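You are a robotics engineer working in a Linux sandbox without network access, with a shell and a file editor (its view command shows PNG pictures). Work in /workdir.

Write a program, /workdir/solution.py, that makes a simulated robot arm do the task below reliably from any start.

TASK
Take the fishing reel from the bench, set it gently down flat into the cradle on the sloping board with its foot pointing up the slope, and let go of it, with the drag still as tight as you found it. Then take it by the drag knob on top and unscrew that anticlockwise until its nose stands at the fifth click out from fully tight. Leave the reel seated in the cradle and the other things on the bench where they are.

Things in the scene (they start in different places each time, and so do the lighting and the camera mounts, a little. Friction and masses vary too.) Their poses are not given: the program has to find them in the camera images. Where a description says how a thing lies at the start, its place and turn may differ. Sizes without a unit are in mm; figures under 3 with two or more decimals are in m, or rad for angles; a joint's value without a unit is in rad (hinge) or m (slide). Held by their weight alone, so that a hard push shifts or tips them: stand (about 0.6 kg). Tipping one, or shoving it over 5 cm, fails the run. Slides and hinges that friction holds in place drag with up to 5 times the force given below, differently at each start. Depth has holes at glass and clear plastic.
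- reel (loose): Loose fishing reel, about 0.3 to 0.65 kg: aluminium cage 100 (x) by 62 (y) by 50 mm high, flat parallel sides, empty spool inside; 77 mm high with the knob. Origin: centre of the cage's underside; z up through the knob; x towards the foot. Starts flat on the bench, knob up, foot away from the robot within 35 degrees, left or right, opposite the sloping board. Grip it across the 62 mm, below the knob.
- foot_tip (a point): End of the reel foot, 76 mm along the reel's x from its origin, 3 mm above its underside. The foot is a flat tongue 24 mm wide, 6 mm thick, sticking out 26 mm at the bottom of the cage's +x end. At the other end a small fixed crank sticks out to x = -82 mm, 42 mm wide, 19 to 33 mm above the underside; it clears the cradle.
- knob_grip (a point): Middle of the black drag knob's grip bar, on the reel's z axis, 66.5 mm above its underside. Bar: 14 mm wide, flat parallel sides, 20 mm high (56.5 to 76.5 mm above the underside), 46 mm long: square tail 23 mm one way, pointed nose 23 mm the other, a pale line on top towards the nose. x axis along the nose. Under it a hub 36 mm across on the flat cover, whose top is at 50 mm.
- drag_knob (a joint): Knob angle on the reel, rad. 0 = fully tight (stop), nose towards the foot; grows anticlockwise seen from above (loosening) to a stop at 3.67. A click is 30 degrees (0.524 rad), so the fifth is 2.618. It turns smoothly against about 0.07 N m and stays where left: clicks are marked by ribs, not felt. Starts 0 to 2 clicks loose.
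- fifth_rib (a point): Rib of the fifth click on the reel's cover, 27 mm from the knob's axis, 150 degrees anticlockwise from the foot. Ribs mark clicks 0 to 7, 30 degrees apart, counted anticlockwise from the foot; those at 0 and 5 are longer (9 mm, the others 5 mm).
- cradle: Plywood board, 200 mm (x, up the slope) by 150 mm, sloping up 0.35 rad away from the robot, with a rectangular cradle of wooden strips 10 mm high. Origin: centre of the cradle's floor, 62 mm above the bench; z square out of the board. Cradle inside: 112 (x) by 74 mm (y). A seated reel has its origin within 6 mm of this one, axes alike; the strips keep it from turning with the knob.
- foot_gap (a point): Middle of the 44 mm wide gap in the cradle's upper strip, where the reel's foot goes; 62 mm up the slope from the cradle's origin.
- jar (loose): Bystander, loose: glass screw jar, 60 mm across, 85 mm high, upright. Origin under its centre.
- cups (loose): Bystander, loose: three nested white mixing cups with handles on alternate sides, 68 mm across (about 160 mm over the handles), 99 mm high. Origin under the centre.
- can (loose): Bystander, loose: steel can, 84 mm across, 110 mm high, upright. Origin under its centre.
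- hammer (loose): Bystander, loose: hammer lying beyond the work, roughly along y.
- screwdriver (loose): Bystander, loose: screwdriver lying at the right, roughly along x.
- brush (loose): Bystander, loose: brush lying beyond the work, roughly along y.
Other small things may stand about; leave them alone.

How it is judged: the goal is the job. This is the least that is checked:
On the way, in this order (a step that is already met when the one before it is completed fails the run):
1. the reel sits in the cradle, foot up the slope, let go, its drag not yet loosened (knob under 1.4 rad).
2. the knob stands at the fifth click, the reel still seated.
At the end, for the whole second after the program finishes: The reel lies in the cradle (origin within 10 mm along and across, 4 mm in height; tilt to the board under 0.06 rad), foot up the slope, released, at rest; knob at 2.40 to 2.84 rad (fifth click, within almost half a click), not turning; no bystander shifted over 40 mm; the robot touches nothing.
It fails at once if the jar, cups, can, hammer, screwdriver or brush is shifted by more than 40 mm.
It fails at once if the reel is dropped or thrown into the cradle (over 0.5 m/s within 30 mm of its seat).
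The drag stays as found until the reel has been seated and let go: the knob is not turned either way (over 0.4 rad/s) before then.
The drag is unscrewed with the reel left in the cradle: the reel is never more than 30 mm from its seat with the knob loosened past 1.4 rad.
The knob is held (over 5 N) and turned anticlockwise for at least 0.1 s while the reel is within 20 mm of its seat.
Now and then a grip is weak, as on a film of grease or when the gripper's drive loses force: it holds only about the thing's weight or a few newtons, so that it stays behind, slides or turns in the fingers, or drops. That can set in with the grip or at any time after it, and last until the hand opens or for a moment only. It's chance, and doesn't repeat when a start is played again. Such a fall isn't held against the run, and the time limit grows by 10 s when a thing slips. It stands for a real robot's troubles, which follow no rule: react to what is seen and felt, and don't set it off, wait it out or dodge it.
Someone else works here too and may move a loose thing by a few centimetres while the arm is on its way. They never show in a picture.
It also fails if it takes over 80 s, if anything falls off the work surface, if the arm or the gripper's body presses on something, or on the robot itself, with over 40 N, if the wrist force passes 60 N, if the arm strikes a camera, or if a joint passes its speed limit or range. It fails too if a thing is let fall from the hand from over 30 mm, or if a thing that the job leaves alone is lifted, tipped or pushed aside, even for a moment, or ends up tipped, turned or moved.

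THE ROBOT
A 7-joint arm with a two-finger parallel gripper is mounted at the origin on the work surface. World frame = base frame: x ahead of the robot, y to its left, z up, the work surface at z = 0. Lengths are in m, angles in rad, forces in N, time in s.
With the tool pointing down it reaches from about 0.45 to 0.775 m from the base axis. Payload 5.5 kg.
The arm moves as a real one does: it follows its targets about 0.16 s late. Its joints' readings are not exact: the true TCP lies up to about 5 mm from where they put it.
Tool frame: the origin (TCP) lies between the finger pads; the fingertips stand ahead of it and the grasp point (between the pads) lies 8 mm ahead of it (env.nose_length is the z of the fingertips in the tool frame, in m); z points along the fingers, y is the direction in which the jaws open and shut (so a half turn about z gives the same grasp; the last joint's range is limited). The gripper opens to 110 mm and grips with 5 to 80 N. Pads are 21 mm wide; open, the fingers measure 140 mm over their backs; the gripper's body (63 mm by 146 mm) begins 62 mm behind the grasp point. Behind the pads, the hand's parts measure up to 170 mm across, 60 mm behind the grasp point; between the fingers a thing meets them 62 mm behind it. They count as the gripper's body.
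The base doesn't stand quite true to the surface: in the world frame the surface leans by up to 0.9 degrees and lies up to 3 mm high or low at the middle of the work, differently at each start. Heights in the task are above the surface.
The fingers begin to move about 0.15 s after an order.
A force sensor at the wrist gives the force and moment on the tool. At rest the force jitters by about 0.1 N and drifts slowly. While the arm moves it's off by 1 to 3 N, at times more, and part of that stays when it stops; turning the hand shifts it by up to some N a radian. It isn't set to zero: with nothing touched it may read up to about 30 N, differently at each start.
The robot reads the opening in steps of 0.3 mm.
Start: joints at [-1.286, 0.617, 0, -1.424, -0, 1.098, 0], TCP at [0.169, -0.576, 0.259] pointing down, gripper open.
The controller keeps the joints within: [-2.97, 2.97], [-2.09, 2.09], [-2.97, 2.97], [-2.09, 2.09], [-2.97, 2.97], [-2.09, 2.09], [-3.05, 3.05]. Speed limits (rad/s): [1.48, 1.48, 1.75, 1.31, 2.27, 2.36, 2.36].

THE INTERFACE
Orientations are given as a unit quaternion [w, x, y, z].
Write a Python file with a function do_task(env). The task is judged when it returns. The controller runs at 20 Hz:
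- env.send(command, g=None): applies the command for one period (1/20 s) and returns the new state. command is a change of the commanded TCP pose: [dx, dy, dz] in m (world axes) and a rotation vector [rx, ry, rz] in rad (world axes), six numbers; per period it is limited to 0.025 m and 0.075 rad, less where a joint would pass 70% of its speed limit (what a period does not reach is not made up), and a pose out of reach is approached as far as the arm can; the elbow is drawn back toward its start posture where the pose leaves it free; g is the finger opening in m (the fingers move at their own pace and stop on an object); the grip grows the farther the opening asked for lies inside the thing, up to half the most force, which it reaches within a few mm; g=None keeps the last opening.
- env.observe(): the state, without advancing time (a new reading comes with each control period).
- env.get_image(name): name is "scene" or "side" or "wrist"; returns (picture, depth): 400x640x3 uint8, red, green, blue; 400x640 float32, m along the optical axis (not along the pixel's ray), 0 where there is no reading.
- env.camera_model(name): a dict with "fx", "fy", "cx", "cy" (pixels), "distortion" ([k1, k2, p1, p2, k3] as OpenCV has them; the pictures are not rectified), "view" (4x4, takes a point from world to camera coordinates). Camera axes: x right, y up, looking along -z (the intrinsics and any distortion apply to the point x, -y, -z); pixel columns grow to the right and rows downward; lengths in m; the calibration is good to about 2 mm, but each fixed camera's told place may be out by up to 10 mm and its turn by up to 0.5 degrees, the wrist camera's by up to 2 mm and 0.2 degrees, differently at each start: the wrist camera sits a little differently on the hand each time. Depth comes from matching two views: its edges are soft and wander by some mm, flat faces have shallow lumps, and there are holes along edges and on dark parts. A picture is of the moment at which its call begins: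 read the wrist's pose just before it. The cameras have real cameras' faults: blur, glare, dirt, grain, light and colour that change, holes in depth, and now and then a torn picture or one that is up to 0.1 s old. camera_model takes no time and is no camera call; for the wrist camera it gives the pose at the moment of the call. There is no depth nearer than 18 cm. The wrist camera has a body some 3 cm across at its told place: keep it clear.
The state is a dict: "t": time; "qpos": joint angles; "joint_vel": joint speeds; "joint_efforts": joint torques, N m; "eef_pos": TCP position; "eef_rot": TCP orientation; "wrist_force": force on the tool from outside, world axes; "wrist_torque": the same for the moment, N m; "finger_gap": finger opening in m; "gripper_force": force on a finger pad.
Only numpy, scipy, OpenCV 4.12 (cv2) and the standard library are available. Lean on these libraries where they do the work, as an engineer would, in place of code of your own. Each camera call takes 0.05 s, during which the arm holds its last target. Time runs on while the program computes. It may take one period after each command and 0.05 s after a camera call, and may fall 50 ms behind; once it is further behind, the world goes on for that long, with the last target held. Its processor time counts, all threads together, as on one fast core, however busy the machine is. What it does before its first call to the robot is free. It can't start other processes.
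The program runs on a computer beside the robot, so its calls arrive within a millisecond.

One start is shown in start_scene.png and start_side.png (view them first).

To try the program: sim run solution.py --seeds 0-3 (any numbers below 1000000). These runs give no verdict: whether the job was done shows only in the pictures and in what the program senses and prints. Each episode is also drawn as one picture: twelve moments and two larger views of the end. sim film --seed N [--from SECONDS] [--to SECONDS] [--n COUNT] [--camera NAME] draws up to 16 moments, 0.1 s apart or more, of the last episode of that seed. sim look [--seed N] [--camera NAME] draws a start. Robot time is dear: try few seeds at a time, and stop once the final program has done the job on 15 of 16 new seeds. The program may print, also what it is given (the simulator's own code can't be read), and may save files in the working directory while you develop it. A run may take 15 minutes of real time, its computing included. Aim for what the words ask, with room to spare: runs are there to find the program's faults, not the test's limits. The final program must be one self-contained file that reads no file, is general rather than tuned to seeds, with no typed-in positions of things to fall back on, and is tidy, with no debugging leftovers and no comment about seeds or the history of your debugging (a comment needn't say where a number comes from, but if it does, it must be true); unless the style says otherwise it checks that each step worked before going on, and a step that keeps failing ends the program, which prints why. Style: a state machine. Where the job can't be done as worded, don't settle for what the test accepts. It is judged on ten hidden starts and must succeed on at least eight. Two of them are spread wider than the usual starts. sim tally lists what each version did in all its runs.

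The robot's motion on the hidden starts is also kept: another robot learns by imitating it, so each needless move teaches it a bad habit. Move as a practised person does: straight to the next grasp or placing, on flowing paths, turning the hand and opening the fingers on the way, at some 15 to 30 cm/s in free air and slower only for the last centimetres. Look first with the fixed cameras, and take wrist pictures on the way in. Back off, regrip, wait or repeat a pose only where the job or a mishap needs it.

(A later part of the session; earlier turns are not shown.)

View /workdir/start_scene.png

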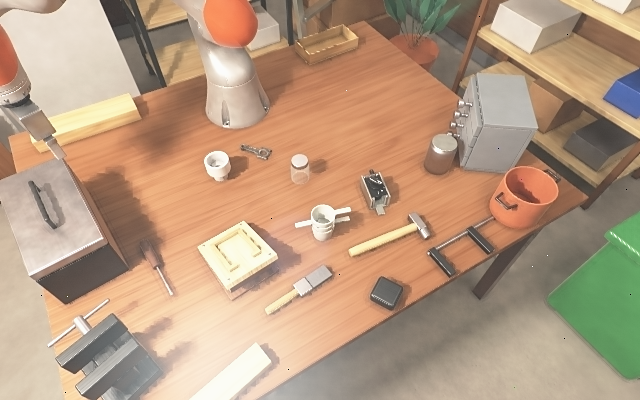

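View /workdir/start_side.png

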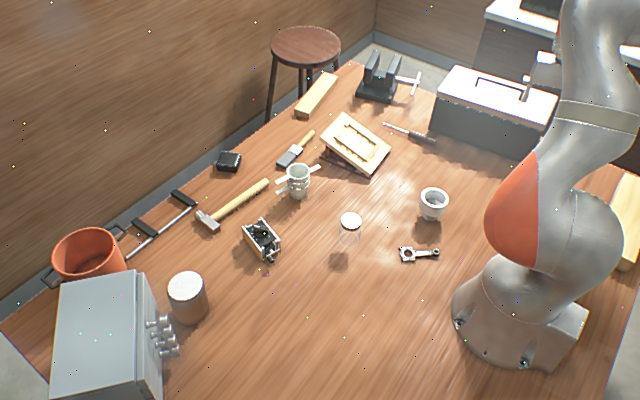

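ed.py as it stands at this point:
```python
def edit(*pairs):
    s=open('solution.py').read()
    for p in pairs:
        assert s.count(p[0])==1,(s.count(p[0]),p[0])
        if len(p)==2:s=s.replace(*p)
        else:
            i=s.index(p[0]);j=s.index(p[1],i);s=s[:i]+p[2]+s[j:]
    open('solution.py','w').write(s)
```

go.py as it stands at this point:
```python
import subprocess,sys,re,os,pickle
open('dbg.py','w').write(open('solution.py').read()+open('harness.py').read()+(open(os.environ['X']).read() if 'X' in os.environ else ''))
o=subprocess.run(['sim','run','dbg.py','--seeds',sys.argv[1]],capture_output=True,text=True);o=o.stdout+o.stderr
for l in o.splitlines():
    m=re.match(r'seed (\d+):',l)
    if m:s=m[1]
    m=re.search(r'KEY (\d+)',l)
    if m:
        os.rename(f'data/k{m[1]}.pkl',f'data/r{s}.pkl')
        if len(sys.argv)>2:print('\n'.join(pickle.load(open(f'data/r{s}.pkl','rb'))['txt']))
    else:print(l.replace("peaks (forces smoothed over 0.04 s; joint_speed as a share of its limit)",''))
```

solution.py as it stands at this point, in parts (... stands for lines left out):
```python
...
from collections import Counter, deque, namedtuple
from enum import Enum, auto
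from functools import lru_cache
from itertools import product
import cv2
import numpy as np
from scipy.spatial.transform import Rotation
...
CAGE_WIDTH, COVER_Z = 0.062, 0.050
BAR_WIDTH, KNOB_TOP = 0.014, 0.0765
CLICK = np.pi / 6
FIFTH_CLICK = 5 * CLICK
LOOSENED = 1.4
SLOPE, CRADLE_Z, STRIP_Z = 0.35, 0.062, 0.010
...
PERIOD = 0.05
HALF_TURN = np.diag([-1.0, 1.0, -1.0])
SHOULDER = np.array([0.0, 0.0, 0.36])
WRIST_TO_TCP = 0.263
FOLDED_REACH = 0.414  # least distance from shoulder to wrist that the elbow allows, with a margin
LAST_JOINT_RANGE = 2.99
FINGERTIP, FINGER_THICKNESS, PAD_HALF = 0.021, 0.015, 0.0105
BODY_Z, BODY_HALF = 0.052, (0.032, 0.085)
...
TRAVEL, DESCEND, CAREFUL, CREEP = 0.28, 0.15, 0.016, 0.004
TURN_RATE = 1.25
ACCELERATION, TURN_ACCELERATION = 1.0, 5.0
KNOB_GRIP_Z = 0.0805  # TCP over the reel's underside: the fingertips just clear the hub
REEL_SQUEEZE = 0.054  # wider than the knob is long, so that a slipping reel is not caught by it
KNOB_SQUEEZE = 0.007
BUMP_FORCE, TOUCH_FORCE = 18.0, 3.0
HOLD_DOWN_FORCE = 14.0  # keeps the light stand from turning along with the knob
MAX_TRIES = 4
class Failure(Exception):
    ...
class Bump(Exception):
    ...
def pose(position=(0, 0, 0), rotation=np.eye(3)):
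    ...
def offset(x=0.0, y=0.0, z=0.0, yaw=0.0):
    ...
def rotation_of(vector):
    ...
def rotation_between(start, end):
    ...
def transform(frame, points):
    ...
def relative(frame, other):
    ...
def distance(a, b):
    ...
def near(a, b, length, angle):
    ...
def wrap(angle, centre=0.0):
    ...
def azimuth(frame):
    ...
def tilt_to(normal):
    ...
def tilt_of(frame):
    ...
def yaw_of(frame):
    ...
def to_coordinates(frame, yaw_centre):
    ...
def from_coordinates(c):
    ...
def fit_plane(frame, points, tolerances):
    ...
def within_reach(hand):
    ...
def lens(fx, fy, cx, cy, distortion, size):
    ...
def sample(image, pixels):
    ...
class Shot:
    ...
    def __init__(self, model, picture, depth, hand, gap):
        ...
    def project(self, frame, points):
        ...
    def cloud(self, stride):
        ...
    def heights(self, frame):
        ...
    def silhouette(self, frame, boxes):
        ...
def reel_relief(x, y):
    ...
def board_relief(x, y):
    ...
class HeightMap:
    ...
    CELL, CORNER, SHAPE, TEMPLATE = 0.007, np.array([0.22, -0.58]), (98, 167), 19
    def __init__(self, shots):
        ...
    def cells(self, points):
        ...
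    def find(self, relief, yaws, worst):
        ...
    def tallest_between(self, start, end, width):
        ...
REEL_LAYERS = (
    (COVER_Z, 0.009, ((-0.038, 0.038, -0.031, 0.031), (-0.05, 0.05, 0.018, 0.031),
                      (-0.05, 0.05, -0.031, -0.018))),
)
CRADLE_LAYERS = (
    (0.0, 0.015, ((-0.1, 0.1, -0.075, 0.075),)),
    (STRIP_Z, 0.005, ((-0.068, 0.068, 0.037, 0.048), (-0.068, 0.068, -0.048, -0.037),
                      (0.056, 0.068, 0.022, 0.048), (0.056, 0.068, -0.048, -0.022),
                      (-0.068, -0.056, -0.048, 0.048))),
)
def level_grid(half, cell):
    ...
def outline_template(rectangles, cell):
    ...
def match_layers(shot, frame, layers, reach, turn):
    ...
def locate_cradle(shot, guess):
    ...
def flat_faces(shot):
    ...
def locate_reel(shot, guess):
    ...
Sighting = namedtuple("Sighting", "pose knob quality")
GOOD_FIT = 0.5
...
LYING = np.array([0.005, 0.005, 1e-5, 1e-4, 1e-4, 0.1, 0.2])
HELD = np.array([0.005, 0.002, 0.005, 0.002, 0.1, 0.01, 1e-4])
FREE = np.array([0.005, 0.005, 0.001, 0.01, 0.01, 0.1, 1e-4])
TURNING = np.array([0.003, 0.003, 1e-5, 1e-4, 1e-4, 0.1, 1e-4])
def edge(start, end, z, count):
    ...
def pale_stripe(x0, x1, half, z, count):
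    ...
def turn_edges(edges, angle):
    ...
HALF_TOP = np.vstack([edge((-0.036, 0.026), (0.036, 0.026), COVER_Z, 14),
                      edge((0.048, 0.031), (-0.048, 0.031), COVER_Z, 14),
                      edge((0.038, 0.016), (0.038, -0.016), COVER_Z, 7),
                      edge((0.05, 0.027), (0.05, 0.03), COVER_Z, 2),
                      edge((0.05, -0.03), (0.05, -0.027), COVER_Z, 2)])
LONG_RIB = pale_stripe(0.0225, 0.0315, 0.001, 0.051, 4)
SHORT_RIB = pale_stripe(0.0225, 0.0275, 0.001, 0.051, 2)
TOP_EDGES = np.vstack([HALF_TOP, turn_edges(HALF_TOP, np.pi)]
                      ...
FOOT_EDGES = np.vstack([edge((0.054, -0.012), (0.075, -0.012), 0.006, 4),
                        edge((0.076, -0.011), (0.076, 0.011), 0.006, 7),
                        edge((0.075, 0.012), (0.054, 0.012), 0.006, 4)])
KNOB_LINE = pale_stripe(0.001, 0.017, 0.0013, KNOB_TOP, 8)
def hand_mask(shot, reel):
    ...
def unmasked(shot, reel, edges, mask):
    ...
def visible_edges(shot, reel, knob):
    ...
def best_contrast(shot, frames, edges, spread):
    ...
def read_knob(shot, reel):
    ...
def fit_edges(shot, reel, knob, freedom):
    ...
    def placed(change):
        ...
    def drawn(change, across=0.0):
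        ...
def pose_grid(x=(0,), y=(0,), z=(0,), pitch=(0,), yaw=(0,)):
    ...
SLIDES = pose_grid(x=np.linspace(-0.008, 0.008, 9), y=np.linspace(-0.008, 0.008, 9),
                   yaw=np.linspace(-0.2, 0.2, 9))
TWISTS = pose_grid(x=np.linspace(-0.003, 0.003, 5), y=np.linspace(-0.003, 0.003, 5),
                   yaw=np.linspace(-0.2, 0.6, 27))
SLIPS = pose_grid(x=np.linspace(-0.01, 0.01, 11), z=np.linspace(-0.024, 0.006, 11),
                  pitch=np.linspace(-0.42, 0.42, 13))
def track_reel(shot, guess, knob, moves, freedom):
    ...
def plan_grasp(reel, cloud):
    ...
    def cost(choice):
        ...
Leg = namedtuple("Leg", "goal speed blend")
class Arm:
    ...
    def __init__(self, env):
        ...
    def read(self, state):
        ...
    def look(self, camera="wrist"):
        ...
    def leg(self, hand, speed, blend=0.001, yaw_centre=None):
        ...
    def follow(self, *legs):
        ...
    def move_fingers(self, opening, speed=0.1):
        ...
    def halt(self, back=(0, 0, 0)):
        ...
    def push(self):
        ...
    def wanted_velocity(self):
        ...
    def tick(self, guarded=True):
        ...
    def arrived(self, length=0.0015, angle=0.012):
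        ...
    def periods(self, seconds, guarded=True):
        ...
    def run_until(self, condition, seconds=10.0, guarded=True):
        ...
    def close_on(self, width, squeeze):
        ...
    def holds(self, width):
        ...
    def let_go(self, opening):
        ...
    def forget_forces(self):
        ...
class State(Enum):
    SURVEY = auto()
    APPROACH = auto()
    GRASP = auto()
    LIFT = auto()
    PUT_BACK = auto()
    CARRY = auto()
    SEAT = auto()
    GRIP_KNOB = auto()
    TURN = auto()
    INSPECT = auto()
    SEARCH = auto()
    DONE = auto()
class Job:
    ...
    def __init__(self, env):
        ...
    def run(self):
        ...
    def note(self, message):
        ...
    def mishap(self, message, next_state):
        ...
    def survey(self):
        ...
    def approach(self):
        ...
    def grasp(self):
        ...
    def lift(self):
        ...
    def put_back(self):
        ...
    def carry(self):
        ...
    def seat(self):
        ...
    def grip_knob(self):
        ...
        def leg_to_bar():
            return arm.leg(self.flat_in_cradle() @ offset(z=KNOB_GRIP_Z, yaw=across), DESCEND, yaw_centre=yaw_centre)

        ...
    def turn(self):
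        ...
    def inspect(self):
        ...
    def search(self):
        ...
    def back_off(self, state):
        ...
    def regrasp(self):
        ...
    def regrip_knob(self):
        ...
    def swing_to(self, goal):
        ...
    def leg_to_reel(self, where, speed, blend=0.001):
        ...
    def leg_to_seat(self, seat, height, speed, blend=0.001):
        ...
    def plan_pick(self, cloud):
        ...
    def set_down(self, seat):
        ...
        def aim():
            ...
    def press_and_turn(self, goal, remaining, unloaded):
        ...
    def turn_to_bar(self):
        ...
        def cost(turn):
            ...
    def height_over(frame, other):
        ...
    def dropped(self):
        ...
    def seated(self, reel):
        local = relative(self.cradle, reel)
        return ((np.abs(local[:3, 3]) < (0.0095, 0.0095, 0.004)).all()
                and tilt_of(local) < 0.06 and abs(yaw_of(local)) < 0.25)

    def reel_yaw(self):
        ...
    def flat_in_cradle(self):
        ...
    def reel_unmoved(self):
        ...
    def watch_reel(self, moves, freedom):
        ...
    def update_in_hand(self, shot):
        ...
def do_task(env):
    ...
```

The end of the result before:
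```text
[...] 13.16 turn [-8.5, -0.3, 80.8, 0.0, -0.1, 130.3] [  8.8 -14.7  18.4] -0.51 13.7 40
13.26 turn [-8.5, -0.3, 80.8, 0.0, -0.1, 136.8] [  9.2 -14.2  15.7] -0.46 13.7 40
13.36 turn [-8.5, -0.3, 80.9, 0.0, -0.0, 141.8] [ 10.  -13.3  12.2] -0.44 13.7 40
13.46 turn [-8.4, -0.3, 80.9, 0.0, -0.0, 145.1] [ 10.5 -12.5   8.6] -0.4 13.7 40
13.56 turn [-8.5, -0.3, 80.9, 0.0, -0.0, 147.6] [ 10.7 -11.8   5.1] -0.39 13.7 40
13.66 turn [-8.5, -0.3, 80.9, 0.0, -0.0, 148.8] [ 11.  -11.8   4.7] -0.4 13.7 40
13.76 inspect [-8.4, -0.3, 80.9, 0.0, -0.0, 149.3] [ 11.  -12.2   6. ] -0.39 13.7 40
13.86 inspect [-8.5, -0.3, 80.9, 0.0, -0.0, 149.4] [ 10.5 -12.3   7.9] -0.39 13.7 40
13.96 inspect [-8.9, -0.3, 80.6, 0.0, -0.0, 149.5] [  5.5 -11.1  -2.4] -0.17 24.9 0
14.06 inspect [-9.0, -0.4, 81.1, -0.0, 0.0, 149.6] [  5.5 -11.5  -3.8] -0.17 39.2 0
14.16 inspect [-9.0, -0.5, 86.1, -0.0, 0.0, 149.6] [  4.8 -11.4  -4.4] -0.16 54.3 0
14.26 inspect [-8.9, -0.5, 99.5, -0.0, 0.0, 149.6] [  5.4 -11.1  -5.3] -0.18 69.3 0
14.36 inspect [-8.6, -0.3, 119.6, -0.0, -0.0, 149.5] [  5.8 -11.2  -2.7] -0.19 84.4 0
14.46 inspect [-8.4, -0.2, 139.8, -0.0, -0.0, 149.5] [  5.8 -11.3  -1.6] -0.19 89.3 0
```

```bash
cd /workdir; cat > e2.py <<'E'
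from ed import edit
edit(
('''        local = relative(self.cradle, reel)
        return ((np.abs(local[:3, 3]) < (0.0095, 0.0095, 0.004)).all()''','''        """True if the reel lies flat on the floor this near the middle, and so inside the strips."""
        local = relative(self.cradle, reel)
        return ((np.abs(local[:3, 3]) < (0.016, 0.016, 0.004)).all()'''),
('''            return arm.leg(self.flat_in_cradle() @ offset(z=KNOB_GRIP_Z, yaw=across), DESCEND, yaw_centre=yaw_centre)
''','''            # Where the held reel appeared shows how far the camera is off the middle of the jaws.
            grip = offset(z=KNOB_GRIP_Z, yaw=across) @ offset(y=-self.in_hand[1, 3])
            return arm.leg(self.flat_in_cradle() @ grip, DESCEND, yaw_centre=yaw_centre)
'''))
E
python3 e2.py; python3 go.py 4 v; python3 go.py 0 v;  python3 go.py 6-7
```

```text
seed 4: ran (22.86 s, 0.11 s of it while the program computed)
  : {'wrist_N': 25.58, 'joint_speed': 0.55}
  printed:
     12.6 s  unexpected contact in step GRIP_KNOB
     14.1 s  the knob stands at 0.63 rad
     16.3 s  no firm grip on the knob
     17.4 s  unexpected contact in step GRIP_KNOB
     18.9 s  the knob stands at 0.64 rad
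     21.1 s  no firm grip on the knob
     21.5 s  giving up: step GRIP_KNOB was tried 4 times without finishing the job
0.00 survey q=[-1.29  0.62  0.   -1.42  0.    1.1  -0.  ] F=[-7.1 -0.7 -2.1]
0.05 approach q=[-1.29  0.62 -0.   -1.42 -0.    1.1   0.  ] F=[-7.2 -0.7 -2.2] [577.0, 197.0, 0.0, -0.0, 0.0, -51.6] [493.0, -125.0, 62.0, -4.0, -19.7, -11.5]
   3.91 #2 locate_reel ('w', [585.0, 198.2, 3.4, 0.3, 0.3, -45.9], 0.52, 0.85) 52ms
   4.11 #3 locate_reel ('w', [585.2, 198.3, 3.2, 0.2, 0.1, -46.2], 0.58, 0.96) 49ms
4.16 grasp q=[ 0.24  0.71  0.12 -1.43 -0.09  1.    1.27] F=[-6.4 -2.4 -1.8] [0.0, 0.0, 41.0, -0.0, 6.9, 0.0] 0.09
   4.76 #4 track_reel ('w', [584.8, 198.5, 2.7, 0.6, 0.4, -46.4], 0.58, 0.94) 10ms
   5.86 #5 track_reel ('w', [585.9, 199.0, 3.2, 0.2, 0.1, -46.7], 0.58, 0.79) 12ms
5.86 lift q=[ 0.2   1.    0.12 -1.37  0.01  0.84  1.08] F=[-5.5 -2.4 -1.8]
   6.21 #6 track_reel ('hand', [4.4, 1.2, -40.8, 0.0, -6.2, -0.4], 0.58, 0.89) 7ms
   6.46 #7 track_reel ('hand', [4.2, 1.3, -40.6, 0.0, -6.0, -0.1], 0.58, 0.89) 6ms
6.46 carry q=[ 0.21  0.88  0.12 -1.38  0.02  0.94  1.08] F=[-5.8 -2.8 -8. ]
   8.11 #8 track_reel ('hand', [3.5, 1.1, -39.0, 0.0, -4.5, -0.8], 0.58, 0.64) 32ms
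   8.21 #8 locate_cradle [496.6, -118.1, 66.2, -3.9, -19.4, -11.3] 50ms
   8.31 #9 track_reel ('hand', [3.5, 1.2, -39.4, 0.0, -4.9, -1.0], 0.58, 0.69) 28ms
   8.41 #9 locate_cradle [495.5, -118.9, 65.8, -3.8, -19.4, -10.5] 41ms
8.41 seat q=[-0.36  0.39  0.12 -2.08 -0.08  0.45  0.02] F=[-4.  -2.4 -6.2]
   8.86 #10 track_reel ('hand', [3.4, 1.3, -39.0, 0.0, -4.4, -0.9], 0.58, 0.62) 24ms
   9.11 #11 track_reel ('hand', [3.5, 1.3, -39.3, 0.0, -4.7, -0.8], 0.58, 0.66) 32ms
11.01 grip_knob q=[-0.29  0.6   0.06 -2.02 -0.09  0.29  0.01] F=[-3.5 -2.1 -1.7] [-2.7, 0.0, -0.2, 0.0, 0.0, 0.0]
   12.06 #12 track_reel ('crad', [-5.9, 0.0, -0.5, -0.0, 0.4, -0.6], 0.58, 0.8) 20ms
13.26 inspect q=[-0.44  0.43  0.23 -2.08 -0.19  0.41 -0.47] F=[-1.1 -0.8 -0.7]
   13.96 #13 locate_reel ('crad', [-6.8, 2.0, 0.3, 0.1, -0.2, -0.1], 0.51, 0.84) 52ms
   13.96 #13 locate_cradle [494.8, -117.2, 65.9, -4.0, -19.4, -10.8] 44ms
   14.01 #14 locate_reel ('crad', [-6.0, 0.5, -0.1, 0.3, -0.1, 0.2], 0.51, 0.83) 82ms
   14.01 #14 locate_cradle [494.8, -117.2, 65.9, -4.0, -19.4, -10.9] 40ms
   14.11 #15 locate_reel ('crad', [-5.9, 0.4, -0.1, 0.2, -0.1, 0.2], 0.63, 0.81) 72ms
   14.11 #15 locate_cradle [494.8, -117.2, 65.9, -4.0, -19.4, -10.9] 43ms
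14.11 grip_knob q=[-0.48  0.27  0.25 -2.08 -0.09  0.59 -0.56] F=[-0.8 -1.4 -1.5] [-5.9, 0.4, -0.1, 0.2, -0.0, 0.2]
   15.11 #16 track_reel ('crad', [-6.4, 0.8, -1.1, 0.6, 0.3, -0.1], 0.63, 0.74) 18ms
   16.66 #17 track_reel ('crad', [-8.9, 6.0, -0.0, 0.0, 0.0, -0.5], 0.63, 0.76) 19ms
   16.71 #18 track_reel ('crad', [-9.3, 6.1, -0.0, 0.0, 0.0, -0.9], 0.6, 0.8) 8ms
16.71 grip_knob q=[-0.35  0.49  0.13 -2.08 -0.15  0.33 -0.55] F=[-0.8 -0.9 -1.1] [-9.3, 6.1, -0.0, 0.0, 0.0, -0.9]
   17.01 #19 track_reel ('crad', [-9.5, 5.7, -0.1, -0.3, 0.2, -0.9], 0.6, 0.74) 24ms
18.11 inspect q=[-0.34  0.42  0.12 -2.08 -0.1   0.41 -0.54] F=[-0.4 -1.1 -0.3]
   18.81 #20 locate_reel ('crad', [-11.5, 10.0, 1.9, -0.4, 0.0, -1.5], 0.66, 0.83) 47ms
   18.81 #20 locate_cradle [490.3, -108.5, 65.8, -4.6, -19.3, -12.7] 43ms
   18.86 #21 locate_reel ('crad', [-5.8, 2.2, -0.1, 0.3, -0.0, 0.1], 0.54, 0.84) 49ms
   18.86 #21 locate_cradle [490.3, -108.5, 65.8, -4.6, -19.3, -12.8] 35ms
   18.91 #22 locate_reel ('crad', [-5.9, 2.0, -0.2, 0.2, -0.0, 0.3], 0.64, 0.84) 44ms
   18.91 #22 locate_cradle [490.3, -108.5, 65.8, -4.6, -19.3, -12.7] 46ms
18.91 grip_knob q=[-0.35  0.26  0.13 -2.08 -0.04  0.6  -0.59] F=[-0.9 -1.6 -1. ] [-5.9, 2.1, -0.2, 0.2, -0.1, 0.2]
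   19.91 #23 track_reel ('crad', [-6.5, 2.3, -1.0, 0.4, 0.4, -0.1], 0.64, 0.78) 28ms
   21.46 #24 track_reel ('crad', [-9.3, 7.8, -0.0, 0.0, 0.0, -0.5], 0.64, 0.75) 22ms
   21.51 #25 track_reel ('crad', [-9.5, 7.8, -0.0, 0.0, 0.0, -0.8], 0.62, 0.81) 8ms
seed 4 drawn, picture: /workdir/pics/film_13_4.png
1 run
seed 0: ran (18.82 s, 0.12 s of it while the program computed)
  : {'wrist_N': 16.68, 'joint_speed': 0.52}
  printed:
     17.4 s  done: the reel is seated and its knob stands at 2.55 rad
0.00 survey q=[-1.29  0.62  0.   -1.42  0.    1.1   0.  ] F=[ 3.2  5.9 -9.9]
0.05 approach q=[-1.29  0.62 -0.   -1.42  0.    1.1   0.  ] F=[ 3.1  5.9 -9.9] [521.0, 232.0, 0.0, -0.0, 0.0, -34.4] [598.0, -230.0, 62.0, 4.0, -19.7, 11.5]
   4.00 #2 locate_reel ('w', [529.3, 232.8, 7.7, 1.1, -0.2, -39.1], 0.82, 0.59) 42ms
   4.20 #3 locate_reel ('w', [529.1, 232.5, 7.6, 1.1, -0.3, -39.1], 0.89, 0.69) 44ms
4.25 grasp q=[ 0.3   0.64  0.16 -1.57 -0.12  0.93  1.11] F=[-2.7  4.8 -9. ] [0.0, 0.0, 41.0, -0.0, 0.0, 0.0] 0.09
   4.80 #4 track_reel ('w', [529.0, 232.2, 7.5, 1.3, -0.1, -39.3], 0.89, 0.62) 20ms
   5.90 #5 track_reel ('w', [530.1, 232.6, 7.6, 1.1, -0.3, -39.3], 0.89, 0.72) 20ms
5.90 lift q=[ 0.35  0.89  0.07 -1.58 -0.07  0.66  1.14] F=[-2.4  5.2 -9.4]
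   6.25 #6 track_reel ('hand', [0.5, 0.8, -40.6, 0.0, 0.6, -0.1], 0.89, 0.72) 28ms
   6.50 #7 track_reel ('hand', [0.3, 0.6, -40.2, 0.0, 0.7, 0.2], 0.89, 0.67) 31ms
6.50 carry q=[ 0.36  0.77  0.07 -1.59 -0.05  0.77  1.12] F=[ -3.5   5.4 -15.7]
   8.55 #8 track_reel ('hand', [-0.2, 0.7, -40.3, 0.0, 1.4, 0.2], 0.89, 0.73) 27ms
   8.65 #8 locate_cradle [604.7, -231.8, 66.1, 3.4, -20.1, 7.6] 41ms
   8.75 #9 track_reel ('hand', [-0.3, 0.7, -40.3, -0.0, 1.5, 0.2], 0.89, 0.75) 24ms
   8.85 #9 locate_cradle [604.9, -232.8, 66.1, 3.4, -20.1, 8.1] 43ms
8.85 seat q=[-0.74  0.64  0.34 -1.72  0.04  0.54 -0.71] F=[ -6.9   0.  -18.1]
   9.30 #10 track_reel ('hand', [-0.1, 0.8, -39.9, 0.0, 1.5, 0.0], 0.89, 0.67) 28ms
   9.55 #11 track_reel ('hand', [0.0, 0.9, -40.4, 0.0, 1.2, 0.2], 0.89, 0.81) 4ms
11.40 grip_knob q=[-0.64  0.81  0.24 -1.65  0.1   0.42 -0.73] F=[ -6.8  -0.  -12.5] [-2.7, 0.1, -0.1, 0.0, 0.0, -0.0]
   13.80 #12 track_reel ('crad', [-3.2, 0.1, -1.1, -0.3, -0.0, -0.5], 0.89, 0.69) 20ms
14.30 turn q=[-0.39  0.71 -0.13 -1.68  0.6   0.54  1.16] F=[ 9.   2.3 -5.4]
   15.30 #13 track_reel ('crad', [-2.8, 0.9, -1.1, -0.3, -0.0, 0.8], 1.83, 0.68) 12ms
   15.85 #14 track_reel ('crad', [-3.2, 0.5, -1.1, -0.3, -0.0, 1.6], 2.42, 0.68) 20ms
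   16.25 #15 track_reel ('crad', [-3.4, 0.4, -1.1, -0.3, -0.0, 1.8], 2.6, 0.72) 16ms
16.25 inspect q=[-0.72  0.73  0.33 -1.68 -0.    0.47 -0.13] F=[-7.3 -0.4  1.6]
   17.40 #16 locate_reel ('crad', [-2.9, 1.2, -0.9, 0.1, -0.1, 1.1], 2.55, 0.76) 88ms
   17.40 #16 locate_cradle [607.2, -230.8, 66.2, 3.5, -20.2, 8.6] 40ms
seed 0 drawn, picture: /workdir/pics/film_14_0.png
1 run
seed 6: ran (21.36 s, 0.16 s of it while the program computed)
  : {'wrist_N': 28.1, 'joint_speed': 0.58}
  printed:
     11.2 s  the reel may not have reached its seat
     12.6 s  the knob stands at 0.13 rad
     19.9 s  done: the reel is seated and its knob stands at 2.56 rad
seed 7: ran (15.97 s, 0.12 s of it while the program computed)
  : {'wrist_N': 29.85, 'joint_speed': 0.62}
  printed:
     14.6 s  done: the reel is seated and its knob stands at 2.62 rad
seed 6 drawn, picture: /workdir/pics/film_16_6.png
seed 7 drawn, picture: /workdir/pics/film_16_7.png
2 run
```

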